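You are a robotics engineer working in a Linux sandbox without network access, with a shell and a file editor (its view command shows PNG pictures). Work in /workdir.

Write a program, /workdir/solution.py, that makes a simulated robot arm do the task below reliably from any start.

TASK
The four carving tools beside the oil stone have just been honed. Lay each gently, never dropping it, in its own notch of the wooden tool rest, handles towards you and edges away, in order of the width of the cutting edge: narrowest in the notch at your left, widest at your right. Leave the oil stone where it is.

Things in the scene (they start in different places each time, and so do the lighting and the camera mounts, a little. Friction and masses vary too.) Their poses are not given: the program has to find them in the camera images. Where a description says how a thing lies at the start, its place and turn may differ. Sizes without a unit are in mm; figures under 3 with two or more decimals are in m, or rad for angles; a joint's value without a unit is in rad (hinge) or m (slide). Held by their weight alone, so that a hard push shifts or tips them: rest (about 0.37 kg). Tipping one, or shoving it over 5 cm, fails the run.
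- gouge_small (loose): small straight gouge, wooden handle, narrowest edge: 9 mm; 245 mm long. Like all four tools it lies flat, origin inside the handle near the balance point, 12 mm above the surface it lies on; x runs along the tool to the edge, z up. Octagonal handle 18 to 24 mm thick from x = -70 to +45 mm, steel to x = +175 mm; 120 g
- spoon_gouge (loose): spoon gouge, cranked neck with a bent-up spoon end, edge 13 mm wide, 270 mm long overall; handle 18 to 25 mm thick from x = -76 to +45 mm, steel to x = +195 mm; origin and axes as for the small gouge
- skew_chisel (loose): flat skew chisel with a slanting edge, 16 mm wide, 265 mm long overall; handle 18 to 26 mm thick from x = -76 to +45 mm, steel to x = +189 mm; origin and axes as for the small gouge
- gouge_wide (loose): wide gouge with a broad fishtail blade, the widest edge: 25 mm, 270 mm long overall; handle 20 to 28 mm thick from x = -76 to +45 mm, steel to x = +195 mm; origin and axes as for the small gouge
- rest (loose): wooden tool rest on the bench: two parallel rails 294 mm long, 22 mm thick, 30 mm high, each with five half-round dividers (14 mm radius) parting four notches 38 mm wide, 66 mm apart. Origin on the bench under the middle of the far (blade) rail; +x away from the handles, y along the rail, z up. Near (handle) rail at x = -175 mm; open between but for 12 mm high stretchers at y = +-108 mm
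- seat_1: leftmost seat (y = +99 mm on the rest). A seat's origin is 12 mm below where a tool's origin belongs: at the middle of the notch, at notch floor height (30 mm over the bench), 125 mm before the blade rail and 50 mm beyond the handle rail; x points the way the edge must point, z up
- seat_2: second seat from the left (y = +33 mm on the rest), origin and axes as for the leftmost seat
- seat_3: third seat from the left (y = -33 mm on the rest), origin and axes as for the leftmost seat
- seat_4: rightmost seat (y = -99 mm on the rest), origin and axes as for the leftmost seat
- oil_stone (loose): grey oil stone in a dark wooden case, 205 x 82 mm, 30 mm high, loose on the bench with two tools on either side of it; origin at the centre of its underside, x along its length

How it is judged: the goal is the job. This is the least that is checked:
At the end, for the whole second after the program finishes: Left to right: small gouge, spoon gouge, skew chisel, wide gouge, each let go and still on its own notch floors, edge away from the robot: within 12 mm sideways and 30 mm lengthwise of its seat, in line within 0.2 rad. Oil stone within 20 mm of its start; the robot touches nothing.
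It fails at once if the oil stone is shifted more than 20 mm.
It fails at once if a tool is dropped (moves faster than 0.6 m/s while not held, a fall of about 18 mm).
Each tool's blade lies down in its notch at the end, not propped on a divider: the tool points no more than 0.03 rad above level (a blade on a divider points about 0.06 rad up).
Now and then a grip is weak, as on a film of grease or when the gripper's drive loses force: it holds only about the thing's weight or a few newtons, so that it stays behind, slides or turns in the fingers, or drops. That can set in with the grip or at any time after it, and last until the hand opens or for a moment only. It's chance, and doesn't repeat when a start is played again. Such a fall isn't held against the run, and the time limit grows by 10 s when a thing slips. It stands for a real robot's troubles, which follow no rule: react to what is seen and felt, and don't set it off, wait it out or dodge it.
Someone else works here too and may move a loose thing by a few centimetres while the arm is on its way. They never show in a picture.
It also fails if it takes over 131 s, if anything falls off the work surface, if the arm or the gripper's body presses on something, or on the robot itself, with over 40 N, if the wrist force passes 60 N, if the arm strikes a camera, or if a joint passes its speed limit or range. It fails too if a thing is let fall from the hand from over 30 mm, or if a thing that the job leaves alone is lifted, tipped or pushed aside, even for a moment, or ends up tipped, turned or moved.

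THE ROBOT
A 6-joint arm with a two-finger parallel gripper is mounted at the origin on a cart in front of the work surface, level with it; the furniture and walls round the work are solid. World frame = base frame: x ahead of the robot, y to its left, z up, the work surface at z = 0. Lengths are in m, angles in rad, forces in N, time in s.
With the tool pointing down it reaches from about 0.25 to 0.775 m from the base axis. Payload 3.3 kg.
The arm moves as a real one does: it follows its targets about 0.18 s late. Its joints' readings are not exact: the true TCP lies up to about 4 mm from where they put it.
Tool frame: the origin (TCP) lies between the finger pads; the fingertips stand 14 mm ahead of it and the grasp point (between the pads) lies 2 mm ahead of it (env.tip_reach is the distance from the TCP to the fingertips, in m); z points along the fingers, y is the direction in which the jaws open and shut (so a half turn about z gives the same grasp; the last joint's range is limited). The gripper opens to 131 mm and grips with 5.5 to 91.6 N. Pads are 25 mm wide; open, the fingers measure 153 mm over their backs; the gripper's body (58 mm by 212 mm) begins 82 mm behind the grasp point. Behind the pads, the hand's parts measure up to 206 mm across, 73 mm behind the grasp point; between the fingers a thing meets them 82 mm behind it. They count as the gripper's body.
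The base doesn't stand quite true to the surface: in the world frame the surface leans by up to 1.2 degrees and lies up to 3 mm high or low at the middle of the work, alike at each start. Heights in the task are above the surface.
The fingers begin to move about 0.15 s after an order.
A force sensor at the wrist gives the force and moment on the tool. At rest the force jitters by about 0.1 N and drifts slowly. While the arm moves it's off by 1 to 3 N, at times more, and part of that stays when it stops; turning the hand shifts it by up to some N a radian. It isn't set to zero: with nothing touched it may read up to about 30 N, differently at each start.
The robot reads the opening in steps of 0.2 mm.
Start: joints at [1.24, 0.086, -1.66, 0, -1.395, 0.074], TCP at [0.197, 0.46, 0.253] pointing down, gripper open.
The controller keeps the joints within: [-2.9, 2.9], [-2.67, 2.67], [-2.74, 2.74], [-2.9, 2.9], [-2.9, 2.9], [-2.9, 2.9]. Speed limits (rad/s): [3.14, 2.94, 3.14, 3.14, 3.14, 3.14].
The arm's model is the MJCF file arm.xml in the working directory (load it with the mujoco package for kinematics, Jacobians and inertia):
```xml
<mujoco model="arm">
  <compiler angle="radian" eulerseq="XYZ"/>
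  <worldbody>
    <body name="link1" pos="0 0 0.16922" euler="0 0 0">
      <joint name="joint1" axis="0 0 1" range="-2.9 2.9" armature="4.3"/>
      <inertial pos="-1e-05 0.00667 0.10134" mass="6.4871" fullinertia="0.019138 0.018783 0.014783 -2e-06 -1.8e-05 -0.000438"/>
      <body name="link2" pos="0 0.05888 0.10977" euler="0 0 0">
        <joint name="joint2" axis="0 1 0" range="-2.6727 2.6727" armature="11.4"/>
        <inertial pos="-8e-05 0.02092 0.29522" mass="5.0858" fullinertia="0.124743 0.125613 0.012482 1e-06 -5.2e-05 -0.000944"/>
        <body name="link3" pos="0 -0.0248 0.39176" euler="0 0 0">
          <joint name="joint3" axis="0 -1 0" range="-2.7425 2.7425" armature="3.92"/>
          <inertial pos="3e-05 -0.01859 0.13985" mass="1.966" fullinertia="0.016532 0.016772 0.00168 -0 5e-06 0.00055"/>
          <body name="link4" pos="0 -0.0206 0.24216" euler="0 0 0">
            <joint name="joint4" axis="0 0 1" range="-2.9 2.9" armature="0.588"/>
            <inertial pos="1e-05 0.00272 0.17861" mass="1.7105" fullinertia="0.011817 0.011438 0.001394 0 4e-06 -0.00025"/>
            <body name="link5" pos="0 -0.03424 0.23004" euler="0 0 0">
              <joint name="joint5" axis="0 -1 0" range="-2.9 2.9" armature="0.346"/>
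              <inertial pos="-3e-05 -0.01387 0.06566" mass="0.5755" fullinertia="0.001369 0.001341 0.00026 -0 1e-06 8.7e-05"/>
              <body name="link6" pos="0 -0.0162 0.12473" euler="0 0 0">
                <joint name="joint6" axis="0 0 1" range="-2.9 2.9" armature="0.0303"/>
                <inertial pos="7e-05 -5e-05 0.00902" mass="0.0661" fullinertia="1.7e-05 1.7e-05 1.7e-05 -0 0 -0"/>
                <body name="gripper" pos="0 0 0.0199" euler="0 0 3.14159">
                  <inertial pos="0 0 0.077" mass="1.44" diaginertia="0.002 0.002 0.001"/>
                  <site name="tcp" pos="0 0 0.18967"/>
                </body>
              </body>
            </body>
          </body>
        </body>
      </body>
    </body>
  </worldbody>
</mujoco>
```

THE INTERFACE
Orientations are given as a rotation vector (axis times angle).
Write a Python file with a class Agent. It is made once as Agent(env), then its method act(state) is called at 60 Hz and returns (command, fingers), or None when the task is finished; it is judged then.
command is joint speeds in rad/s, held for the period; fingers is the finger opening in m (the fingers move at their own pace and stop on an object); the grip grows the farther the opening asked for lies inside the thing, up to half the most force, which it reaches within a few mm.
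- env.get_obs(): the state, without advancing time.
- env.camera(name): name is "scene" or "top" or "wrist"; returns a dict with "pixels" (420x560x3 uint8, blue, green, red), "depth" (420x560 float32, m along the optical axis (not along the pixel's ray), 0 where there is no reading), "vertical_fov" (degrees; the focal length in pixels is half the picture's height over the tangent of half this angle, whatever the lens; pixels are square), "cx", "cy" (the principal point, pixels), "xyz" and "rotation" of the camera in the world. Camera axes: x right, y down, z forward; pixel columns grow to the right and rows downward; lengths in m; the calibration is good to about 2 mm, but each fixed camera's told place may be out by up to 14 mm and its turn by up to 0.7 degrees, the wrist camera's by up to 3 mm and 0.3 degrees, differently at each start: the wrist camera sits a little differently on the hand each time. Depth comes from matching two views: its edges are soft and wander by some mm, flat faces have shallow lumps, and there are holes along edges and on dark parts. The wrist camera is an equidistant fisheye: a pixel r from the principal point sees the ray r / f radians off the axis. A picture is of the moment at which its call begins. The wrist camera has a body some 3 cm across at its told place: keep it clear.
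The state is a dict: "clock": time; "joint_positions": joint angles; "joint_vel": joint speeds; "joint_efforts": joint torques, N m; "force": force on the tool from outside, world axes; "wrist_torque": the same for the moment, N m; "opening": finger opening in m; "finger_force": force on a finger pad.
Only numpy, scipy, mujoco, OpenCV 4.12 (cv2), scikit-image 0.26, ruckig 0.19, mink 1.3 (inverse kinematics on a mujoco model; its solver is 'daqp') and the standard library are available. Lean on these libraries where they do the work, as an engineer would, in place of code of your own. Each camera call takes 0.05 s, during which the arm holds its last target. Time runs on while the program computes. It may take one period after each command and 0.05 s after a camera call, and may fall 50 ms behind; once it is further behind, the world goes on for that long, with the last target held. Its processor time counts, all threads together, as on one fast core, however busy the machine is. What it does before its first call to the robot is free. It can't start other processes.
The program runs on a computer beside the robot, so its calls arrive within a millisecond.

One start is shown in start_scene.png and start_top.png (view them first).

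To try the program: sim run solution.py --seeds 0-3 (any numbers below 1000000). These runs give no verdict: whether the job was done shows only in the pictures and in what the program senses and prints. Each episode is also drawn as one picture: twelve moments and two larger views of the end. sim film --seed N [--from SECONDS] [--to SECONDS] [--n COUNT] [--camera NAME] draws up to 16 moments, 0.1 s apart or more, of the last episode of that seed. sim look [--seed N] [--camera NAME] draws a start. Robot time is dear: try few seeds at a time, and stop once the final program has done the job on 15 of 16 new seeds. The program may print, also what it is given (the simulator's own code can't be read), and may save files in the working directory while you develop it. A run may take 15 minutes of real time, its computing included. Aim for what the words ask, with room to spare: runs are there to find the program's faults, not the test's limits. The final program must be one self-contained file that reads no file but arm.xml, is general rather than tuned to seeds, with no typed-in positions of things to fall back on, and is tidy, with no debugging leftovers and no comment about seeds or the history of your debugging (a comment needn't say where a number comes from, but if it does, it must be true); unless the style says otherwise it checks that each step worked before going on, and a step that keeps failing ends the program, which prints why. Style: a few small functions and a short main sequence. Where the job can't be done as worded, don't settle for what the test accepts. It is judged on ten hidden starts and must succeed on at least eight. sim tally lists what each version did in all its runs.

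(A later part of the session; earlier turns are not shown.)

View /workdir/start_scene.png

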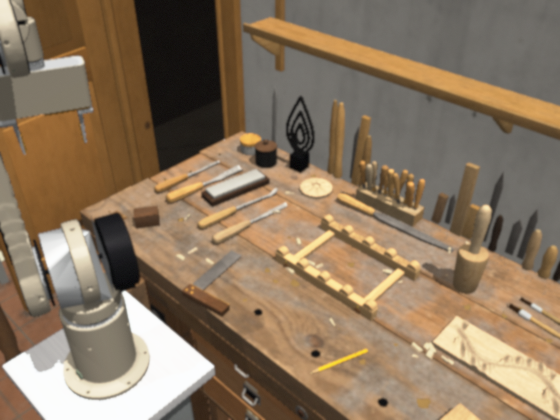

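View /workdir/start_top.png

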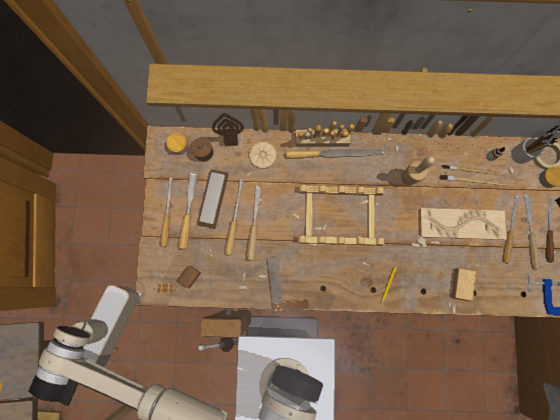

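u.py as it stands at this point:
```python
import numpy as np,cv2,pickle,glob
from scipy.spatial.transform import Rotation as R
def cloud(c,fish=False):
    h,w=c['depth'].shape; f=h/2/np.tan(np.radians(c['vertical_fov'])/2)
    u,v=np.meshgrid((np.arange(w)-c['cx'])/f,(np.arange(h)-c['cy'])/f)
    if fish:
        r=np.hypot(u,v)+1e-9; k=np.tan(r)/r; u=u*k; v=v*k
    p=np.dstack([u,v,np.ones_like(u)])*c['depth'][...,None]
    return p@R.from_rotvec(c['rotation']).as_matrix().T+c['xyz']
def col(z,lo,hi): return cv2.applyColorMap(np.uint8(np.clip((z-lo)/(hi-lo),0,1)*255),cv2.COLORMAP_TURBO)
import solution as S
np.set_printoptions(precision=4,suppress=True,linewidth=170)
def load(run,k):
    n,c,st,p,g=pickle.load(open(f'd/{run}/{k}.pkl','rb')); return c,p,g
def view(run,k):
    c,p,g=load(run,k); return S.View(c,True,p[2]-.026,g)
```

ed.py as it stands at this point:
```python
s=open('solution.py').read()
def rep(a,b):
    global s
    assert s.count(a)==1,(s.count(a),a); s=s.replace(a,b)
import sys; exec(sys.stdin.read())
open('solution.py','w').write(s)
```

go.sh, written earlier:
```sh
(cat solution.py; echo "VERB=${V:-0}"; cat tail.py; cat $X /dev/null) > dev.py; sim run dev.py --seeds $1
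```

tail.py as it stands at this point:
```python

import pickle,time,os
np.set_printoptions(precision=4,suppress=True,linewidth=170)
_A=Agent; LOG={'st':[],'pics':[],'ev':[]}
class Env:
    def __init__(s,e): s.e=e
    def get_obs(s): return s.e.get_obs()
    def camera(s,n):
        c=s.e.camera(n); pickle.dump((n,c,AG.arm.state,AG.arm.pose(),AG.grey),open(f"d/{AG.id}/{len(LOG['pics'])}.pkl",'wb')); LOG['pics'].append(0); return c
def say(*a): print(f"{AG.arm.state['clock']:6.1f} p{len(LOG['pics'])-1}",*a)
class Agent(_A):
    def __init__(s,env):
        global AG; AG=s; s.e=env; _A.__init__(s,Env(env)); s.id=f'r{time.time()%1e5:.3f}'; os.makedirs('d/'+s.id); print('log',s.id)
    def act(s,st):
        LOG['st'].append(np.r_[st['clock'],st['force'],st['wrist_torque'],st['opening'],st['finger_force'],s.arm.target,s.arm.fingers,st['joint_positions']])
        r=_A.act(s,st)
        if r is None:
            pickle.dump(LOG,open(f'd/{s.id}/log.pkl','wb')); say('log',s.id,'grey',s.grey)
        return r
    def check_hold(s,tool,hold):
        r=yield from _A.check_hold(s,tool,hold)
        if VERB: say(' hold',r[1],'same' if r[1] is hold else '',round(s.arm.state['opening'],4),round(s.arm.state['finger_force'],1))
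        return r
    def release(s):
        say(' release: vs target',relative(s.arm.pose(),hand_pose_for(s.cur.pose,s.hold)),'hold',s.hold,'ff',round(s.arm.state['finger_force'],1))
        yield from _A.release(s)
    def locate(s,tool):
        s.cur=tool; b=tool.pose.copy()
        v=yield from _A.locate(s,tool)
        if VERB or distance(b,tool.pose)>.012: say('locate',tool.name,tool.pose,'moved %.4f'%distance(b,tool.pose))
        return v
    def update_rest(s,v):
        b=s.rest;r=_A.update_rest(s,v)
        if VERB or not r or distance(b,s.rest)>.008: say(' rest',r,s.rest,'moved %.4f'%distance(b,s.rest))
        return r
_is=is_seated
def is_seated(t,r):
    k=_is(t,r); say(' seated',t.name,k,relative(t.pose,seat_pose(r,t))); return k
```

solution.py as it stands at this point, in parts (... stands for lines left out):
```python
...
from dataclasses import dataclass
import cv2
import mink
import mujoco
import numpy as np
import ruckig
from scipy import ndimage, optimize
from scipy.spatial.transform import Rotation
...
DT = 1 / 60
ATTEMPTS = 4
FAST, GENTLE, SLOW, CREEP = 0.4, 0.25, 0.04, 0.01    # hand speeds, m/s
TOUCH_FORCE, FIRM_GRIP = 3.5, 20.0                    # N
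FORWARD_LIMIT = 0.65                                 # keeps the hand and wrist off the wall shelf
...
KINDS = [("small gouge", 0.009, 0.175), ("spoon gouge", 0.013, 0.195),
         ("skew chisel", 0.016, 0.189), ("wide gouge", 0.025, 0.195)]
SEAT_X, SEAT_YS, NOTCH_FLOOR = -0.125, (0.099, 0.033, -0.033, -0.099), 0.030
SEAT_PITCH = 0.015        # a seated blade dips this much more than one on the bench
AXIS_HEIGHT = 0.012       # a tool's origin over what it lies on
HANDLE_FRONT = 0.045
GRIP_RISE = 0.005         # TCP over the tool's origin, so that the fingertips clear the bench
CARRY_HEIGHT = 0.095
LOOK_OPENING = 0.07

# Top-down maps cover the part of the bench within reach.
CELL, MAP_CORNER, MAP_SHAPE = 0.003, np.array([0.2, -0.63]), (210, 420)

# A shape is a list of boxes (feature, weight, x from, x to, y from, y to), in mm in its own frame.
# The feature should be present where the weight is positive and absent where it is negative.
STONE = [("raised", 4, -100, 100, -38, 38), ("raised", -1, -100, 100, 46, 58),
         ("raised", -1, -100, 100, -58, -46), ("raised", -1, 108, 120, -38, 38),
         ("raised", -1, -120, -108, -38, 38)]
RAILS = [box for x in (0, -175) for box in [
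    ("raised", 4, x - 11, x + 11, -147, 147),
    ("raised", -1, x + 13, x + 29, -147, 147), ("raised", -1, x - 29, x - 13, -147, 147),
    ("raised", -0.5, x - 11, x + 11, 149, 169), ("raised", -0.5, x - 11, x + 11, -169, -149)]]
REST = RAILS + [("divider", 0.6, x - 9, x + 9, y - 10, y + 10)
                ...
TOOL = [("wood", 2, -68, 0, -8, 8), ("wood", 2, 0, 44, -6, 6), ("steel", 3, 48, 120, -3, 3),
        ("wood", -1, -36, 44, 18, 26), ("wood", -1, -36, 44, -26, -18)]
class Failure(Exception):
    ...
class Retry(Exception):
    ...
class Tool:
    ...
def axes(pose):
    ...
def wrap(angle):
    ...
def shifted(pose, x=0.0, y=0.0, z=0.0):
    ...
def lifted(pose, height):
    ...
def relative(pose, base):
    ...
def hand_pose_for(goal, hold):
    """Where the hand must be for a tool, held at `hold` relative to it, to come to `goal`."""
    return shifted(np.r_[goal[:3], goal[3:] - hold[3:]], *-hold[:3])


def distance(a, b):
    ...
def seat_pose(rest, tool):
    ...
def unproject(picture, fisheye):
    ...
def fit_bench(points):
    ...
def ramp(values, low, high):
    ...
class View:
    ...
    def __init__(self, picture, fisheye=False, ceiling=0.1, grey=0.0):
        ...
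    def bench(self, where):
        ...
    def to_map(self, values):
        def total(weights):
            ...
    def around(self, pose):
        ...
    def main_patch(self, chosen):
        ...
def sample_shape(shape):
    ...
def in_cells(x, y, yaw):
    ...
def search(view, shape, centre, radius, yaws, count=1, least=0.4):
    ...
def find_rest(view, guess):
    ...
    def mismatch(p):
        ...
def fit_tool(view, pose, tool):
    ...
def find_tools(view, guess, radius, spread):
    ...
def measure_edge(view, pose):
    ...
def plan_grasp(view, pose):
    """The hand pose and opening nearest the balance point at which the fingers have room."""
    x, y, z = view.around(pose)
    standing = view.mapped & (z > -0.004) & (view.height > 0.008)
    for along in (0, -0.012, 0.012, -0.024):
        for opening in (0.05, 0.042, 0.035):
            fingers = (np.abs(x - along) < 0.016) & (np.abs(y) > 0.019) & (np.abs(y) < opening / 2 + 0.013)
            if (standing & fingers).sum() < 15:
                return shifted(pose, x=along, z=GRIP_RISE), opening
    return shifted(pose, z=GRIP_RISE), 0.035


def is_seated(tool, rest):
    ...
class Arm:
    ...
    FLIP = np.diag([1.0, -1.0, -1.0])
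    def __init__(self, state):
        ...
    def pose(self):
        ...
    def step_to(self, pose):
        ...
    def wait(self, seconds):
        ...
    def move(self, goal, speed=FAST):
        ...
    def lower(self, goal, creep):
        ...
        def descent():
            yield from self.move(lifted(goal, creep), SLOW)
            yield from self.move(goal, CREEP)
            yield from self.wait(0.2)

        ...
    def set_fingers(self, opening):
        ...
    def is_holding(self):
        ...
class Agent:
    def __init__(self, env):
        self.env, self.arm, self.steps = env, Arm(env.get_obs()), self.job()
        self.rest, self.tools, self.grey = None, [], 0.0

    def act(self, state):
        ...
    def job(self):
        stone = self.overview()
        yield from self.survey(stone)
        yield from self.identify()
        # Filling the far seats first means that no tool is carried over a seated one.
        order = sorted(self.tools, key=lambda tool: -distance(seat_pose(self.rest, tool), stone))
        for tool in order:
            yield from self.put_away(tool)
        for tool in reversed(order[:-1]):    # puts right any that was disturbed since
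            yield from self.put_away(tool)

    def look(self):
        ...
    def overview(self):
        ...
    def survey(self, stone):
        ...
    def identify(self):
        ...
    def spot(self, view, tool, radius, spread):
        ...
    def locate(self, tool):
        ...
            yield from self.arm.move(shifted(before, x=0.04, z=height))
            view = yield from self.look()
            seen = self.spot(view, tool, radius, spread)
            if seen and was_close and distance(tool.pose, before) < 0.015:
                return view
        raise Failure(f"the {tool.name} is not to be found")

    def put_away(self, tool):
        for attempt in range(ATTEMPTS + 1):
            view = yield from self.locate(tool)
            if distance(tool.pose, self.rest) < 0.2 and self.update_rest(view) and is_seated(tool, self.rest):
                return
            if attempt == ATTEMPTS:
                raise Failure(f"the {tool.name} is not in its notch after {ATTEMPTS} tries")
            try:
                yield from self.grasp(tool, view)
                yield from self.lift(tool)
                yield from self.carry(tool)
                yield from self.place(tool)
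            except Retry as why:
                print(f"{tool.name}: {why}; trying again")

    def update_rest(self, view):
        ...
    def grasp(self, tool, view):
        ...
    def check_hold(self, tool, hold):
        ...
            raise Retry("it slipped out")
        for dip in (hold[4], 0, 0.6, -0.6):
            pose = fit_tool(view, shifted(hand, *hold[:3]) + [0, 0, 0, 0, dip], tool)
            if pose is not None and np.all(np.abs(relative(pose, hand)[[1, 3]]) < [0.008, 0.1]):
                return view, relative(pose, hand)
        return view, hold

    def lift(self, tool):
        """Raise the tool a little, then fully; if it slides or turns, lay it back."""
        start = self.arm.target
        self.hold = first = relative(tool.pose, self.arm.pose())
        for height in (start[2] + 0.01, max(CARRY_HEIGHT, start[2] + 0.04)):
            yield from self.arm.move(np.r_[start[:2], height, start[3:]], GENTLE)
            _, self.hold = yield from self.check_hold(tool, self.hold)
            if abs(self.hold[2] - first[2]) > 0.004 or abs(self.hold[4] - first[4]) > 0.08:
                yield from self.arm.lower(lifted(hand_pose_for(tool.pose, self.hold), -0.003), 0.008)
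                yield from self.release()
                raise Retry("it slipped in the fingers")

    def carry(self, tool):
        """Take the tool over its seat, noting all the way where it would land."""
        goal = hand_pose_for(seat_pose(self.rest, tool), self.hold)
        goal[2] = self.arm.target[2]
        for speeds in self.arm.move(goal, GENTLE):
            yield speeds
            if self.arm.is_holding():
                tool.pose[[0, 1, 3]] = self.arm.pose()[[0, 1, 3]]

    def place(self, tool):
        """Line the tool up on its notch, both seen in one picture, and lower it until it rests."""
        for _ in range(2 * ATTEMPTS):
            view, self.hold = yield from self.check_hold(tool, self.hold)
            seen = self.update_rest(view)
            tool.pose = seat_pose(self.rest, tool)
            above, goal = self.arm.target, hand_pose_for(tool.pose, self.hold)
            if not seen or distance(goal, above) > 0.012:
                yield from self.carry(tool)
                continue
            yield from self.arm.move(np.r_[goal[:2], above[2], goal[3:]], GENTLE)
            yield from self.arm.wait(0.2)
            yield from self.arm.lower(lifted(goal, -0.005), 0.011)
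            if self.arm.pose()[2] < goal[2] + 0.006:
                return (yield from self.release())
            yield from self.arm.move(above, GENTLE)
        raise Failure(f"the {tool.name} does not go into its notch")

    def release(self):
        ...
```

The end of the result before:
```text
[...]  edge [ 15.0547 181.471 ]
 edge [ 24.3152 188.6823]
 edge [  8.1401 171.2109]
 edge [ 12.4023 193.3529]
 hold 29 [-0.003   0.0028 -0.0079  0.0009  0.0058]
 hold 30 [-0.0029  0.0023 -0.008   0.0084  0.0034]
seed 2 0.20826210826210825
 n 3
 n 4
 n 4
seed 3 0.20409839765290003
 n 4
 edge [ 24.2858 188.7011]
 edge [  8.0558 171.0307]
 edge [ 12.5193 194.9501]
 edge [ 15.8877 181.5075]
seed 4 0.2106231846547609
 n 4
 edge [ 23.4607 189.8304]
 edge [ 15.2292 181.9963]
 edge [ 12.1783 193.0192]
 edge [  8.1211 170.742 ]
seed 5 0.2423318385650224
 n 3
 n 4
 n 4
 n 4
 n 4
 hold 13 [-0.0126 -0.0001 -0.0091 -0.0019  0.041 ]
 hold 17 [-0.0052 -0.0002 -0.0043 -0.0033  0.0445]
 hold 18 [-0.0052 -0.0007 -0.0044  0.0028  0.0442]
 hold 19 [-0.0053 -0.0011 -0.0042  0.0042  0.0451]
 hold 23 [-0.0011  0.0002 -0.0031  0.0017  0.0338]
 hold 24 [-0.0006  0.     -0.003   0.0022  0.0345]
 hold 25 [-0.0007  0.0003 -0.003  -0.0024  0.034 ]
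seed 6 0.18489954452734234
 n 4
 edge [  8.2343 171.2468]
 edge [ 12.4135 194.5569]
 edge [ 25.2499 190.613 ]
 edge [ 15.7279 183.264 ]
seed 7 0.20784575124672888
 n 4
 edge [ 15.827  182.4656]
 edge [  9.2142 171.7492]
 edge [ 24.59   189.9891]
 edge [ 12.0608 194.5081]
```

```bash
cd /workdir; cat > e.py <<'E'
from u import *
for s in (1,3,4,5,6,7):
  r=f's{s}';v=view(r,2);g=load(r,2)[2];G=(2*g+np.median(v.warmth[v.height<.002]))/3;out=[]
  for k in range(3,len(glob.glob(f'd/{r}/*'))-1):
    c,p,_=load(r,k)
    if not .12<p[2]<.2: continue
    v=S.View(c,True,p[2]-.026,G)
    q=S.find_tools(v,S.shifted(p,-.04),.04,.3)
    if not q: continue
    q=S.fit_tool(v,S.lifted(q[0],.03),S.Tool(p));g,o=S.plan_grasp(v,q);a=S.relative(g,q)[0]
    out.append((k,round(float(a)*1000),o))
    if abs(a)>.001 or o<.05:
        x,y,z=v.around(q);m=v.mapped&(z>-.004)&(v.height>.008)&(abs(x)<.016)&(abs(y)>.019)&(abs(y)<.038)
        print(s,k,a.round(3),o,m.sum(),np.percentile(y[m],[0,10,50,90,100]),np.percentile(z[m],[10,50,90]),np.percentile(x[m],[10,90]))
  print(s,len(out))
E
python e.py
```

```text
1 15
3 15
4 15
5 14
6 15
7 15
```

```bash
cd /workdir; cat > f.sh <<'E'
grep -v -e 'seated.*True' -e 'release: vs target \[ 0.000.*ff 45' -e ' drawn' -e 'printed:' -e ' log r.*grey'
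E
bash go.sh 2,5,8,9,10,11,12,13 > o1.txt; bash f.sh < o1.txt
```

```text
seed 2: ran (82.09 s, 2.79 s of it while the program computed)
  peaks (forces smoothed over 0.04 s; joint_speed as a share of its limit): {'wrist_N': 25.47, 'joint_speed': 0.36}; upsets: ['rest was moved 19 mm at 15.5 s']
    log r27222.714
    skew chisel: edge 16.3 mm wide, 182 mm from the origin
    small gouge: edge 8.6 mm wide, 171 mm from the origin
    wide gouge: edge 25.7 mm wide, 190 mm from the origin
    spoon gouge: edge 13.1 mm wide, 194 mm from the origin
      16.9 p11  rest True [ 0.6259  0.2659 -0.0063 -0.159   0.    ] moved 0.0161
      31.8 p16  release: vs target [-0.0003 -0.0034  0.0095 -0.0036 -0.01  ] hold [-0.0147  0.     -0.0141 -0.002  -0.0041] ff 36.3
    spoon gouge: it slipped in the fingers; trying again
    Done: all four tools were seen in their notches.
seed 5: ran (75.73 s, 2.02 s of it while the program computed)
  peaks (forces smoothed over 0.04 s; joint_speed as a share of its limit): {'wrist_N': 15.89, 'joint_speed': 0.27}
    log r27222.838
    small gouge: edge 8.1 mm wide, 171 mm from the origin
    spoon gouge: edge 11.5 mm wide, 194 mm from the origin
    wide gouge: edge 24.2 mm wide, 191 mm from the origin
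    skew chisel: edge 16.5 mm wide, 183 mm from the origin
      17.5 p11  rest True [ 0.6446 -0.1963 -0.0019 -0.0818  0.    ] moved 0.0081
    Done: all four tools were seen in their notches.
seed 8: ran (75.01 s, 2.14 s of it while the program computed)
  peaks (forces smoothed over 0.04 s; joint_speed as a share of its limit): {'wrist_N': 11.94, 'joint_speed': 0.37}; upsets: ['rest was moved 16 mm at 15.7 s']
    log r27222.826
    small gouge: edge 8.1 mm wide, 172 mm from the origin
    spoon gouge: edge 11.6 mm wide, 194 mm from the origin
    skew chisel: edge 16.2 mm wide, 181 mm from the origin
    wide gouge: edge 25.1 mm wide, 191 mm from the origin
      16.9 p11  rest True [ 0.61    0.2665 -0.0058  0.0902  0.    ] moved 0.0182
    Done: all four tools were seen in their notches.
seed 9: ran (74.59 s, 3.21 s of it while the program computed)
  peaks (forces smoothed over 0.04 s; joint_speed as a share of its limit): {'wrist_N': 15.95, 'joint_speed': 0.28}; upsets: ['rest was moved 22 mm at 15.0 s']
    log r27222.783
    spoon gouge: edge 11.9 mm wide, 193 mm from the origin
    wide gouge: edge 24.5 mm wide, 190 mm from the origin
    skew chisel: edge 15.4 mm wide, 182 mm from the origin
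    small gouge: edge 9.0 mm wide, 170 mm from the origin
      16.5 p11  rest True [ 0.5607 -0.1734  0.0016  0.0953  0.    ] moved 0.0353
    Done: all four tools were seen in their notches.
seed 10: ran (74.09 s, 1.94 s of it while the program computed)
  peaks (forces smoothed over 0.04 s; joint_speed as a share of its limit): {'wrist_N': 12.92, 'joint_speed': 0.37}
    log r27423.818
    wide gouge: edge 24.4 mm wide, 189 mm from the origin
    spoon gouge: edge 11.8 mm wide, 193 mm from the origin
    small gouge: edge 9.5 mm wide, 170 mm from the origin
    skew chisel: edge 17.0 mm wide, 182 mm from the origin
      17.4 p11  rest True [ 0.6291  0.2014 -0.0064 -0.1334  0.    ] moved 0.0104
    Done: all four tools were seen in their notches.
seed 11: ran (74.13 s, 1.83 s of it while the program computed)
  peaks (forces smoothed over 0.04 s; joint_speed as a share of its limit): {'wrist_N': 13.2, 'joint_speed': 0.37}
    log r27426.174
    wide gouge: edge 24.7 mm wide, 190 mm from the origin
    small gouge: edge 8.2 mm wide, 170 mm from the origin
    skew chisel: edge 16.2 mm wide, 182 mm from the origin
    spoon gouge: edge 11.9 mm wide, 194 mm from the origin
      17.2 p11  rest True [ 0.6142  0.2426 -0.0061 -0.1788  0.    ] moved 0.0098
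    Done: all four tools were seen in their notches.
seed 12: ran (71.79 s, 1.86 s of it while the program computed)
  peaks (forces smoothed over 0.04 s; joint_speed as a share of its limit): {'wrist_N': 12.47, 'joint_speed': 0.25}
    log r27446.618
    wide gouge: edge 24.2 mm wide, 189 mm from the origin
    skew chisel: edge 15.3 mm wide, 182 mm from the origin
    spoon gouge: edge 12.1 mm wide, 193 mm from the origin
    small gouge: edge 8.1 mm wide, 170 mm from the origin
      16.2 p11  rest True [ 0.6482 -0.1328  0.0031 -0.122   0.    ] moved 0.0130
    Done: all four tools were seen in their notches.
seed 13: ran (76.81 s, 1.86 s of it while the program computed)
  peaks (forces smoothed over 0.04 s; joint_speed as a share of its limit): {'wrist_N': 11.58, 'joint_speed': 0.28}; upsets: ['rest was moved 32 mm at 15.2 s']
    log r27465.034
    wide gouge: edge 24.3 mm wide, 188 mm from the origin
    skew chisel: edge 15.9 mm wide, 181 mm from the origin
    spoon gouge: edge 11.9 mm wide, 192 mm from the origin
    small gouge: edge 8.3 mm wide, 171 mm from the origin
      16.7 p11  rest True [ 0.6313 -0.2392  0.0036 -0.0964  0.    ] moved 0.0467
    Done: all four tools were seen in their notches.
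8 run
```

```bash
cd /workdir; cat > t.py <<'E'
from u import *
import sys
r=sys.argv[1];s=np.array(pickle.load(open(f'd/{r}/log.pkl','rb'))['st'])
a,b,n=float(sys.argv[2]),float(sys.argv[3]),int(sys.argv[4])
print(s[(s[:,0]>a)&(s[:,0]<b)][::n][:,[0,1,2,3,7,8,9,10,11,13]])
o=[]
for k in map(int,sys.argv[5:]):
  c,*_=load(r,k);P=cloud(c,1);a=col(P[...,2],-.01,.11);a[c['depth']==0]=0
  o.append(np.hstack([c['pixels'],a]))
if o:cv2.imwrite('m.png',np.vstack(o))
E
python t.py r27222.714 27 33 4 14 15 16 17; grep -A22 'seed 2: ran' o1.txt
```

View /workdir/m.png

```text
[[ 27.0083  -2.9234  -7.6697 -26.6195   0.07     0.       0.5207  -0.2339   0.1461   0.0003]
 [ 27.075   -2.63    -7.7289 -26.3406   0.0621   0.       0.517   -0.2337   0.138    0.0009]
 [ 27.1417  -2.4766  -7.563  -25.4358   0.053    0.       0.5114  -0.2335   0.1256   0.0017]
 [ 27.2083   0.0965  -8.3965 -26.1639   0.0508   0.       0.5045  -0.2333   0.1102   0.0028]
 [ 27.275   -1.6053  -6.9606 -27.0592   0.0502   0.       0.4972  -0.233    0.0941   0.0039]
 [ 27.3417  -3.3918  -7.6201 -25.6309   0.05     0.       0.4908  -0.2327   0.0798   0.0049]
 [ 27.4083  -5.0663  -7.413  -26.7168   0.05     0.       0.486   -0.2326   0.0693   0.0056]
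 [ 27.475   -2.7619  -7.8735 -28.7604   0.05     0.       0.4833  -0.2325   0.0632   0.006 ]
 [ 27.5417  -3.1914  -7.6966 -28.1276   0.05     0.       0.4824  -0.2324   0.0611   0.0062]
 [ 27.6083  -4.2885  -9.2711 -29.0005   0.05     0.       0.4823  -0.2324   0.0609   0.0062]
 [ 27.675   -2.8126  -8.3064 -27.4148   0.05     0.       0.4823  -0.2324   0.0609   0.0062]
 [ 27.7417  -2.7416  -7.269  -26.446    0.05     0.       0.4823  -0.2324   0.0609   0.0062]
 [ 27.8083  -2.5867  -8.5972 -26.434    0.05     0.       0.4823  -0.2324   0.0609   0.0062]
 [ 27.875   -2.7049  -8.139  -26.2927   0.05     0.       0.4823  -0.2324   0.0609   0.0062]
 [ 28.0417  -2.5713  -8.236  -26.4037   0.05     0.       0.4823  -0.2324   0.0609   0.0062]
 [ 28.1083  -2.7811  -7.8382 -26.1048   0.05     0.       0.4823  -0.2324   0.0597   0.0057]
 [ 28.175   -2.4612  -7.9367 -26.2685   0.05     0.       0.4823  -0.2325   0.0571   0.0049]
 [ 28.2417  -1.9691  -7.9421 -25.8452   0.05     0.       0.4823  -0.2325   0.0544   0.0039]
 [ 28.3083  -2.9495  -8.2116 -26.0017   0.05     0.       0.4823  -0.2325   0.0518   0.003 ]
 [ 28.375   -2.0428  -8.0536 -25.5821   0.05     0.       0.4823  -0.2326   0.0491   0.0021]
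 [ 28.4417  -2.0977  -7.7024 -26.6053   0.05     0.       0.4823  -0.2326   0.0464   0.0012]
 [ 28.5083  -2.2421  -7.7642 -26.6344   0.05     0.       0.4823  -0.2326   0.0438   0.0002]
 [ 28.575   -2.4185  -8.0455 -26.3726   0.05     0.       0.4823  -0.2326   0.0411  -0.0007]
 [ 28.6417  -1.9983  -7.9742 -26.57     0.05     0.       0.4823  -0.2327   0.0384  -0.0016]
 [ 28.7083  -1.4413  -8.2309 -26.4109   0.05     0.       0.4822  -0.2327   0.0358  -0.0025]
 [ 28.775   -2.5697  -7.4864 -26.4451   0.05     0.       0.4822  -0.2327   0.0331  -0.0035]
 [ 28.8417  -2.192   -7.6945 -26.036    0.05     0.       0.4822  -0.2327   0.0304  -0.0044]
 [ 28.9083  -3.0663  -7.5146 -26.3421   0.05     0.       0.4822  -0.2328   0.0278  -0.0053]
 [ 28.975   -2.0017  -7.5384 -26.2814   0.05     0.       0.4822  -0.2328   0.0251  -0.0062]
 [ 29.0417  -2.3558  -8.6071 -26.1412   0.05     0.       0.4822  -0.2328   0.0225  -0.0071]
 [ 29.1083  -2.2452  -8.272  -26.6425   0.05     0.       0.4822  -0.2328   0.0209  -0.0077]
 [ 29.175   -2.5266  -8.0915 -26.3074   0.05     0.       0.4822  -0.2328   0.0208  -0.0077]
 [ 29.2417  -2.7358  -8.537  -25.7378   0.05     0.       0.4822  -0.2328   0.0203  -0.0077]
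 [ 29.3083  -2.7695  -7.9138 -26.6219   0.05     0.       0.4822  -0.2328   0.0196  -0.0077]
 [ 29.375   -2.3791  -7.8761 -25.9444   0.05     0.       0.4822  -0.2328   0.019   -0.0077]
 [ 29.4417  -2.5685  -7.9563 -25.862    0.05     0.       0.4822  -0.2328   0.0183  -0.0077]
 [ 29.5083  -2.5487  -7.7993 -25.9938   0.05     0.       0.4822  -0.2328   0.0176  -0.0077]
 [ 29.575   -2.5818  -8.1687 -26.2811   0.05     0.       0.4822  -0.2328   0.017   -0.0077]
 [ 29.6417  -2.5438  -8.2326 -26.1438   0.05     0.       0.4822  -0.2328   0.0163  -0.0077]
 [ 29.7083  -3.1216  -7.8148 -26.0291   0.05     0.       0.4822  -0.2328   0.0158  -0.0077]
 [ 29.775   -3.0084  -7.8019 -26.4835   0.05     0.       0.4822  -0.2328   0.0158  -0.0077]
 [ 29.8417  -3.009   -8.0255 -26.7375   0.05     0.       0.4822  -0.2328   0.0158  -0.0077]
 [ 29.9083  -2.8579  -8.0123 -26.6069   0.05     0.       0.4822  -0.2328   0.0158  -0.0077]
 [ 29.975   -2.972   -8.1376 -26.1999   0.05     0.       0.4822  -0.2328   0.0158  -0.0077]
 [ 30.0417  -2.8875  -8.0205 -26.348    0.05     0.       0.4822  -0.2328   0.0158  -0.0077]
 [ 30.1083  -2.8628  -8.0469 -26.3844   0.0491   0.       0.4822  -0.2328   0.0158  -0.0077]
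 [ 30.175   -2.7895  -7.8548 -26.2062   0.0389   0.       0.4822  -0.2328   0.0158  -0.0077]
 [ 30.2417  -2.6578  -8.0973 -26.24     0.0247   0.       0.4822  -0.2328   0.0158  -0.0077]
 [ 30.3083  -2.9827  -8.1103 -26.0273   0.0216  45.742    0.4822  -0.2328   0.0158  -0.0077]
 [ 30.375   -3.028   -7.7575 -26.0932   0.0216  45.7416   0.4822  -0.2328   0.0158  -0.0077]
 [ 30.4417  -3.0393  -7.9774 -26.0371   0.0216  45.7414   0.4822  -0.2328   0.0159  -0.0077]
 [ 30.5083  -2.9265  -7.9724 -26.3521   0.0219   8.0892   0.4822  -0.2328   0.0178  -0.0077]
 [ 30.575   -2.5814  -8.0887 -26.35     0.0221   4.3513   0.4822  -0.2328   0.0215  -0.0077]
 [ 30.6417  -2.5909  -8.0967 -26.7277   0.0221   4.189    0.4822  -0.2328   0.0247  -0.0077]
 [ 30.7083  -3.276   -8.4013 -27.1352   0.0219   4.1785   0.4822  -0.2328   0.0257  -0.0077]
 [ 30.775   -2.8902  -8.2103 -26.7986   0.0218   4.1778   0.4822  -0.2328   0.0258  -0.0077]
 [ 30.8417  -2.7433  -8.2109 -26.422    0.0216   4.1793   0.4822  -0.2328   0.0258  -0.0077]
 [ 30.9083  -2.5842  -8.3811 -26.5983   0.0213   4.1782   0.4822  -0.2328   0.0258  -0.0077]
 [ 30.975   -2.7542  -8.0339 -26.5968   0.0211   4.1777   0.4822  -0.2328   0.0258  -0.0077]
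 [ 31.0417  -2.6313  -7.8615 -26.8184   0.0211   4.1775   0.4822  -0.2328   0.0258  -0.0077]
 [ 31.1583  -2.3907  -7.8495 -26.6772   0.0209   4.1773   0.4826  -0.2329   0.0259  -0.0076]
 [ 31.225   -2.3921  -8.1438 -26.9207   0.0209   4.1768   0.4847  -0.233    0.0265  -0.007 ]
 [ 31.2917  -2.8592  -8.1209 -26.9947   0.0207   4.1741   0.4874  -0.2331   0.0273  -0.0063]
 [ 31.3583  -2.9334  -8.368  -26.5871   0.0204   4.17     0.4901  -0.2332   0.028   -0.0055]
 [ 31.425   -2.8687  -8.8495 -26.7397   0.0182  45.2065   0.4927  -0.2333   0.0288  -0.0048]
 [ 31.4917  -2.8465  -8.4146 -26.9638   0.0175  38.6418   0.4954  -0.2334   0.0295  -0.004 ]
 [ 31.5583  -4.3402 -11.4993  14.6387   0.0141  52.1896   0.4916  -0.2356   0.032   -0.0107]
 [ 31.625   -2.5762  -8.2097 -13.2731   0.0094  36.5382   0.4916  -0.2356   0.032   -0.0107]
 [ 31.6917  -3.6099  -6.9457  -8.0742   0.0088  38.6485   0.4916  -0.2356   0.032   -0.0107]
 [ 31.7583  -0.9656  -7.7466 -15.2391   0.0087  36.2895   0.4916  -0.2356   0.032   -0.0107]
 [ 31.825   -0.6909  -8.4935 -17.2619   0.0087  35.4076   0.4916  -0.2356   0.032   -0.0107]
 [ 31.8917  -0.7223  -8.2513 -17.0716   0.0087  35.5253   0.4916  -0.2356   0.032   -0.0107]
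 [ 31.9583  -2.5292  -7.6278 -27.1182   0.0138   0.       0.4916  -0.2356   0.032   -0.0107]
 [ 32.025   -2.9327  -7.4789 -26.1326   0.0243   0.       0.4916  -0.2356   0.032   -0.0107]
 [ 32.0917  -2.8762  -8.0677 -26.579    0.0275   0.       0.4916  -0.2356   0.032   -0.0107]
 [ 32.1583  -2.8507  -7.4398 -26.5452   0.0284   0.       0.4916  -0.2356   0.032   -0.0107]
 [ 32.225   -2.8082  -7.8578 -26.4142   0.0286   0.       0.4916  -0.2356   0.032   -0.0107]
 [ 32.2917  -2.4436  -7.9613 -26.4361   0.0287   0.       0.4916  -0.2356   0.032   -0.0107]
 [ 32.3583  -2.5574  -7.7482 -26.2696   0.0287   0.       0.4916  -0.2356   0.0322  -0.0107]
 [ 32.425   -2.4864  -7.939  -26.4402   0.0287   0.       0.4916  -0.2356   0.0342  -0.0107]
 [ 32.4917  -2.8339  -7.8651 -26.6871   0.0287   0.       0.4916  -0.2356   0.0399  -0.0107]
 [ 32.5583  -2.3926  -8.2701 -27.3601   0.0287   0.       0.4916  -0.2356   0.0488  -0.0107]
 [ 32.625   -2.7438  -9.0403 -27.632    0.0287   0.       0.4916  -0.2356   0.0585  -0.0107]
 [ 32.6917  -3.8522  -7.9505 -27.9225   0.0287   0.       0.4916  -0.2356   0.0666  -0.0107]
 [ 32.7583  -3.0275  -8.4555 -26.4422   0.0287   0.       0.4916  -0.2356   0.0709  -0.0107]
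 [ 32.825   -3.2649  -6.8896 -25.1181   0.0287   0.       0.4916  -0.2356   0.072   -0.0107]
 [ 32.8917  -3.6994  -7.9861 -26.1345   0.0287   0.       0.4916  -0.2356   0.0721  -0.0107]
 [ 32.9583  -3.0629  -7.921  -25.8419   0.0287   0.       0.4916  -0.2356   0.0734  -0.0107]]
seed 2: ran (82.09 s, 2.79 s of it while the program computed)
  peaks (forces smoothed over 0.04 s; joint_speed as a share of its limit): {'wrist_N': 25.47, 'joint_speed': 0.36}; upsets: ['rest was moved 19 mm at 15.5 s']
  printed:
    log r27222.714
    skew chisel: edge 16.3 mm wide, 182 mm from the origin
    small gouge: edge 8.6 mm wide, 171 mm from the origin
    wide gouge: edge 25.7 mm wide, 190 mm from the origin
    spoon gouge: edge 13.1 mm wide, 194 mm from the origin
      16.9 p11  rest True [ 0.6259  0.2659 -0.0063 -0.159   0.    ] moved 0.0161
      21.7 p12  release: vs target [ 0.0004  0.0003 -0.0026  0.0001 -0.0007] hold [-0.0015 -0.0004 -0.0052  0.0091  0.0014] ff 45.7
      24.2 p13  seated small gouge True [ 0.0028  0.0011 -0.0024 -0.0136 -0.0026]
      31.8 p16  release: vs target [-0.0003 -0.0034  0.0095 -0.0036 -0.01  ] hold [-0.0147  0.     -0.0141 -0.002  -0.0041] ff 36.3
    spoon gouge: it slipped in the fingers; trying again
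      45.7 p21  release: vs target [ 0.0003  0.0003 -0.0017  0.     -0.0006] hold [-0.0012 -0.0002 -0.0054  0.0039 -0.0006] ff 45.7
      48.2 p22  seated spoon gouge True [ 0.0017  0.0005 -0.0016 -0.0049  0.0078]
      59.8 p27  release: vs target [ 0.0003  0.0003 -0.0005 -0.     -0.0006] hold [-0.0012 -0.0005 -0.0051  0.0051  0.0024] ff 45.7
      62.3 p28  seated skew chisel True [ 0.003   0.0009 -0.0009 -0.0068 -0.0028]
      74.7 p33  release: vs target [ 0.0004  0.0002  0.      0.0001 -0.0008] hold [-0.0006  0.0006 -0.0052 -0.0031  0.0051] ff 45.7
      77.2 p34  seated wide gouge True [ 0.0019  0.0005 -0.0005 -0.0004 -0.0005]
      78.4 p35  seated skew chisel True [ 0.0028  0.0007 -0.0006 -0.0063  0.0003]
      79.5 p36  seated spoon gouge True [ 0.0017  0.0011 -0.0015 -0.0118  0.0127]
      80.6 p37  seated small gouge True [ 0.0027  0.001  -0.0027 -0.0152 -0.006 ]
    Done: all four tools were seen in their notches.
```

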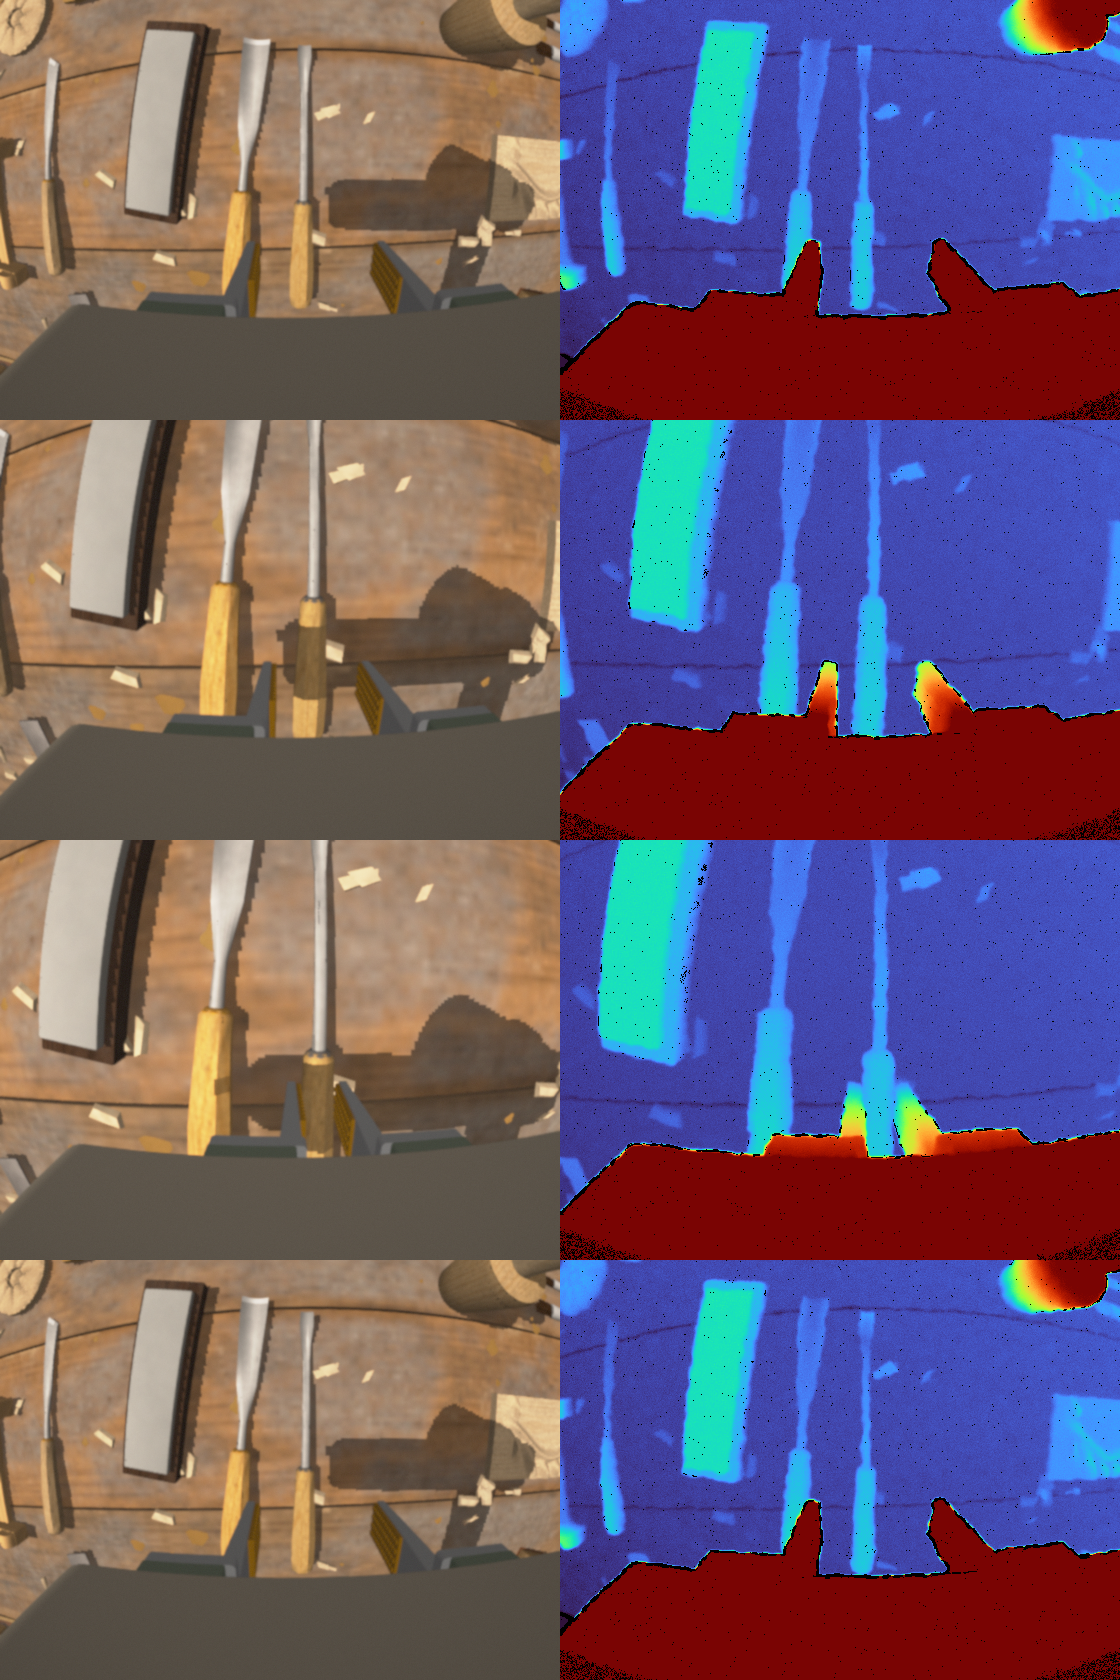

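```bash
cd /workdir; python ed.py <<'E'
rep('''            yield from self.move(lifted(goal, creep), SLOW)
''','''            yield from self.move(lifted(goal, min(creep, self.target[2] - goal[2])), SLOW)
''')
a=s.index('    def lift(');b=s.index('    def carry(')
s=s[:a]+'''    def lift(self, tool):
        """Raise the tool a little, then fully; if the grip is weak or the tool slips, lay it back."""
        start = self.arm.target
        self.hold = first = relative(tool.pose, self.arm.pose())
        for height in (start[2] + 0.008, max(CARRY_HEIGHT, start[2] + 0.04)):
            yield from self.arm.move(np.r_[start[:2], height, start[3:]], GENTLE)
            yield from self.check_hold(tool)
            slipped = abs(self.hold[2] - first[2]) > 0.004 or abs(self.hold[4] - first[4]) > 0.08
            if slipped or self.arm.state["finger_force"] < FIRM_GRIP:
                down = hand_pose_for(tool.pose, self.hold)
                if height - down[2] > 0.003:
                    yield from self.arm.lower(np.r_[start[:2], down[2] - 0.003, down[3:]], 0.01)
                yield from self.release()
                raise Retry("the grip did not hold")

'''+s[b:]
a=s.index('    def check_hold(');b=s.index('    def lift(')
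s=s[:a]+'''    def check_hold(self, tool):
        """See how the tool lies in the hand; return the view."""
        view = yield from self.look()
        if not self.arm.is_holding():
            raise Retry("it slipped out")
        hand = self.arm.pose()
        for dip in (self.hold[4], 0, 0.6, -0.6):
            pose = fit_tool(view, shifted(hand, *self.hold[:3]) + [0, 0, 0, 0, dip], tool)
            if pose is not None and np.all(np.abs(relative(pose, hand)[[1, 3]]) < [0.008, 0.1]):
                self.hold = relative(pose, hand)
                break
        return view

'''+s[b:]
rep("view, self.hold = yield from self.check_hold(tool, self.hold)","view = yield from self.check_hold(tool)")
rep("self.rest, self.tools, self.grey = None, [], 0.0","self.rest, self.tools, self.grey = None, [], 0.0\n        self.hold = None    # the held tool's pose relative to the hand")
rep('''        for tool in order:
            yield from self.put_away(tool)
        for tool in reversed(order[:-1]):    # puts right any that was disturbed since
            yield from self.put_away(tool)
''','''        for _ in range(ATTEMPTS):    # until a whole round finds every tool in its place
            handled = []
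            for tool in order:
                if (yield from self.put_away(tool)):
                    handled.append(tool.name)
            if not handled:
                return
        raise Failure(f"could not seat the {' or the '.join(handled)}")
''')
a=s.index('    def put_away(');b=s.index('            try:\n                yield from self.grasp')
s=s[:a]+'''    def put_away(self, tool):
        """Try twice to get the tool into its notch; return whether it needed handling."""
        for attempt in range(2):
            view = yield from self.locate(tool)
            if distance(tool.pose, self.rest) < 0.2 and self.update_rest(view) and is_seated(tool, self.rest):
                return attempt > 0
'''+s[b:]
rep('''{why}; trying again")
''','''{why}; it will be tried again")
        return True
''')
rep("    return shifted(pose, z=GRIP_RISE), 0.035","    return shifted(pose, z=GRIP_RISE), 0.03")
rep('''    return shifted(np.r_[goal[:3], goal[3:] - hold[3:]], *-hold[:3])''','''    pitch = np.clip(goal[4] - hold[4], -MAX_PITCH, MAX_PITCH)
    return shifted(np.r_[goal[:3], goal[3] - hold[3], pitch], *-hold[:3])''')
rep("LOOK_OPENING = 0.07\n","LOOK_OPENING = 0.07\nMAX_PITCH = 0.55\n")
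E
python - <<'E'
s=open('/workdir/tail.py').read()
a=s.index('    def check_hold');b=s.index('    def release')
s=s[:a]+'''    def check_hold(s,tool):
        h=s.hold
        r=yield from _A.check_hold(s,tool)
        if VERB or h is s.hold or abs(h-s.hold)[[0,2]].max()>.003: say(' hold',s.hold,'same' if h is s.hold else '',round(s.arm.state['opening'],4),round(s.arm.state['finger_force'],1))
        return r
'''+s[b:]
s=s.replace("        r=_A.act(s,st)\n","""        r=_A.act(s,st)
        w=s.arm.fingers==0 and getattr(s,'firm',0) and st['finger_force']<20
        if w: say('WEAK',st['finger_force'],s.arm.pose())
        s.firm=st['finger_force']>=20
""")
open('/workdir/tail.py','w').write(s)
E
cat > x2.py <<'E'

# test only: gently mislay each tool once, where a dropped one might come to lie
_B=Agent
class Agent(_B):
    n=0; done=()
    def overview(s):
        s.stone=_B.overview(s); return s.stone
    def carry(s,tool):
        if tool.name in s.done or len(s.done)>=3: return (yield from _B.carry(s,tool))
        k=len(s.done); s.done+=(tool.name,); z=s.arm.target[2]
        if k==0: g=shifted(s.rest,-.115,.0,.042)+[0,0,0,.3,0]
        elif k==1: g=np.r_[s.stone[0]-.135,s.stone[1],.022,s.stone[3]+.2,-.2]
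        else:
            o=[t for t in s.tools if t.name not in s.done][0]; g=shifted(o.pose,.0,.03*np.sign(s.stone[1]-o.pose[1]),0)
        g=hand_pose_for(g,s.hold)
        yield from s.arm.move(np.r_[g[:2],z,g[3:]],GENTLE); yield from s.arm.move(lifted(g,.022),GENTLE); yield from s.arm.wait(.2)
        yield from s.arm.lower(lifted(g,-.006),.012)
        say('MISLAID',k,s.arm.pose()); tool.pose[[0,1,3]]=s.arm.pose()[[0,1,3]]+[.02,.03,-.2]
        yield from s.arm.set_fingers(s.arm.state['opening']+.006); yield from s.arm.move(lifted(s.arm.target,.04)); raise Retry('mislaid')
E
X=x2.py bash go.sh 14,15 > o2.txt; cat o2.txt
```

```text
seed 14: ran (114.17 s, 2.11 s of it while the program computed)
  peaks (forces smoothed over 0.04 s; joint_speed as a share of its limit): {'wrist_N': 17.02, 'joint_speed': 0.38}
  printed:
    log r27893.443
    wide gouge: edge 25.3 mm wide, 190 mm from the origin
    spoon gouge: edge 11.9 mm wide, 193 mm from the origin
    skew chisel: edge 15.1 mm wide, 181 mm from the origin
    small gouge: edge 9.4 mm wide, 170 mm from the origin
       8.9 p7  rest True [ 0.5516 -0.1362  0.0002  0.121   0.    ] moved 0.0157
       8.9 p7  seated wide gouge False [ 0.1258  0.2965 -0.0294 -0.054  -0.0169]
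      12.6 p8 WEAK 19.222629473240147 [ 0.5289  0.0587  0.016   0.0696 -0.0019]
      13.2 p9  hold [-0.0048  0.     -0.0061  0.0026  0.0005]  0.0235 45.7
      17.0 p10 MISLAID 0 [ 0.4426 -0.1486  0.0559  0.423   0.0005]
    wide gouge: mislaid; it will be tried again
      20.1 p12 locate wide gouge [ 0.4397 -0.1585  0.0414  0.4718  0.0121] moved 0.0459
      20.1 p12  seated wide gouge False [ 0.008   0.0921 -0.0018  0.3508 -0.0029]
      29.6 p16  release: vs target [ 0.0003 -0.0003 -0.0019  0.0002 -0.0004] hold [-0.0003  0.0008 -0.0057 -0.0058  0.0031] ff 45.7
      41.5 p20 MISLAID 1 [ 0.4907  0.2314  0.0276  0.1223 -0.1999]
    skew chisel: mislaid; it will be tried again
      45.1 p22 locate skew chisel [ 0.4892  0.2305  0.0228  0.1345 -0.2486] moved 0.0376
      49.3 p24  hold [-0.0005 -0.0002 -0.0053  0.      0.0009] same 0.0224 45.7
      55.7 p26  release: vs target [ 0.0004 -0.0003 -0.0025  0.0002 -0.0006] hold [ 0.0019  0.0003 -0.0058 -0.0092  0.0006] ff 45.7
      67.8 p30 MISLAID 2 [0.5052 0.3337 0.0123 0.0689 0.002 ]
    spoon gouge: mislaid; it will be tried again
      71.4 p32 locate spoon gouge [ 0.5041  0.3353  0.0075  0.0613 -0.0082] moved 0.0353
    spoon gouge: the fingers met something; it will be tried again
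      86.1 p38  release: vs target [ 0.0005 -0.0003 -0.0026 -0.0001 -0.0008] hold [-0.0003  0.001  -0.0058 -0.0124  0.0019] ff 45.7
      88.5 p39  seated small gouge True [ 0.002   0.0005 -0.0017  0.0023 -0.0023]
      90.0 p40  seated wide gouge True [ 0.0023  0.0019 -0.0022 -0.0063 -0.009 ]
      91.2 p41  seated skew chisel True [ 0.0014 -0.0002 -0.0019  0.005  -0.0102]
     104.2 p46  release: vs target [ 0.0005 -0.0002 -0.0026  0.0002 -0.0006] hold [-0.0001 -0.0001 -0.006   0.0001 -0.0025] ff 45.7
     106.7 p47  seated spoon gouge True [ 0.0015  0.0002 -0.0019 -0.0016  0.0043]
     107.8 p48  seated small gouge True [ 0.0018  0.0004 -0.0016 -0.0018 -0.0009]
     109.3 p49  seated wide gouge True [ 0.0018  0.0023 -0.0018 -0.0077 -0.0013]
     110.4 p50  seated skew chisel True [ 0.002  -0.0007 -0.0016  0.0081 -0.0049]
     111.6 p51  seated spoon gouge True [ 0.0015  0.     -0.0019  0.0001  0.0008]
     112.7 p52  seated small gouge True [ 0.0021  0.0004 -0.0017 -0.0024 -0.0011]
    Done: all four tools were seen in their notches.
     112.7 p52 log r27893.443 grey 0.23422296358076178
seed 15: ran (108.03 s, 1.32 s of it while the program computed)
  peaks (forces smoothed over 0.04 s; joint_speed as a share of its limit): {'wrist_N': 13.5, 'joint_speed': 0.48}
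  printed:
    log r27893.392
    skew chisel: edge 15.9 mm wide, 182 mm from the origin
    small gouge: edge 8.1 mm wide, 170 mm from the origin
    wide gouge: edge 25.6 mm wide, 189 mm from the origin
    spoon gouge: edge 12.6 mm wide, 194 mm from the origin
      18.1 p10 MISLAID 0 [ 0.52    0.2586  0.0529  0.1472 -0.0044]
    small gouge: mislaid; it will be tried again
      22.8 p13 locate small gouge [ 0.5359  0.2078  0.0187  0.5372 -0.1748] moved 0.0809
      22.8 p13  rest True [ 0.6258  0.2348 -0.0031 -0.1726  0.    ] moved 0.0103
      22.8 p13  seated small gouge False [ 0.0414 -0.141  -0.0195  0.7098 -0.1898]
      32.6 p17  release: vs target [ 0.0004  0.0003 -0.0015  0.0002 -0.0008] hold [-0.0001  0.0028 -0.0056  0.0032  0.0055] ff 45.7
      44.8 p21 MISLAID 1 [ 0.4736 -0.1926  0.0324  0.1302 -0.1991]
    spoon gouge: mislaid; it will be tried again
      48.4 p23 locate spoon gouge [ 0.4704 -0.1948  0.0244  0.2144 -0.1927] moved 0.0397
      59.2 p27  release: vs target [ 0.0003  0.0003 -0.0013  0.0001 -0.0007] hold [ 0.0012  0.0029 -0.0042 -0.0206  0.0074] ff 45.6
      71.0 p31 MISLAID 2 [ 0.4858 -0.2394  0.0225 -0.0029 -0.0002]
    skew chisel: mislaid; it will be tried again
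      74.5 p33 locate skew chisel [ 0.4875 -0.2356  0.0135 -0.0422 -0.004 ] moved 0.0320
      85.2 p37  release: vs target [ 0.0004  0.0002 -0.0006  0.0002 -0.0008] hold [-0.0005  0.0029 -0.0054 -0.0119  0.0033] ff 45.6
      99.3 p42  release: vs target [ 0.0003  0.0003 -0.0006  0.0002 -0.0007] hold [-0.0001  0.0034 -0.0054 -0.0087  0.0028] ff 45.7
     101.8 p43  seated wide gouge True [ 0.0026  0.0009 -0.0005  0.0064  0.001 ]
     103.2 p44  seated small gouge True [ 0.0023  0.0004 -0.0013 -0.0049  0.0012]
     104.4 p45  seated spoon gouge True [ 0.0016  0.0007 -0.0006 -0.0034  0.019 ]
     105.5 p46  seated skew chisel True [ 0.0021 -0.0002 -0.0003  0.0048 -0.0012]
     106.6 p47  seated wide gouge True [ 0.0019  0.0013 -0.0011  0.0026 -0.0084]
    Done: all four tools were seen in their notches.
     106.6 p47 log r27893.392 grey 0.21228070175438596
seed 14 drawn, picture: /workdir/pics/film_21_14.png
seed 15 drawn, picture: /workdir/pics/film_21_15.png
2 run
```

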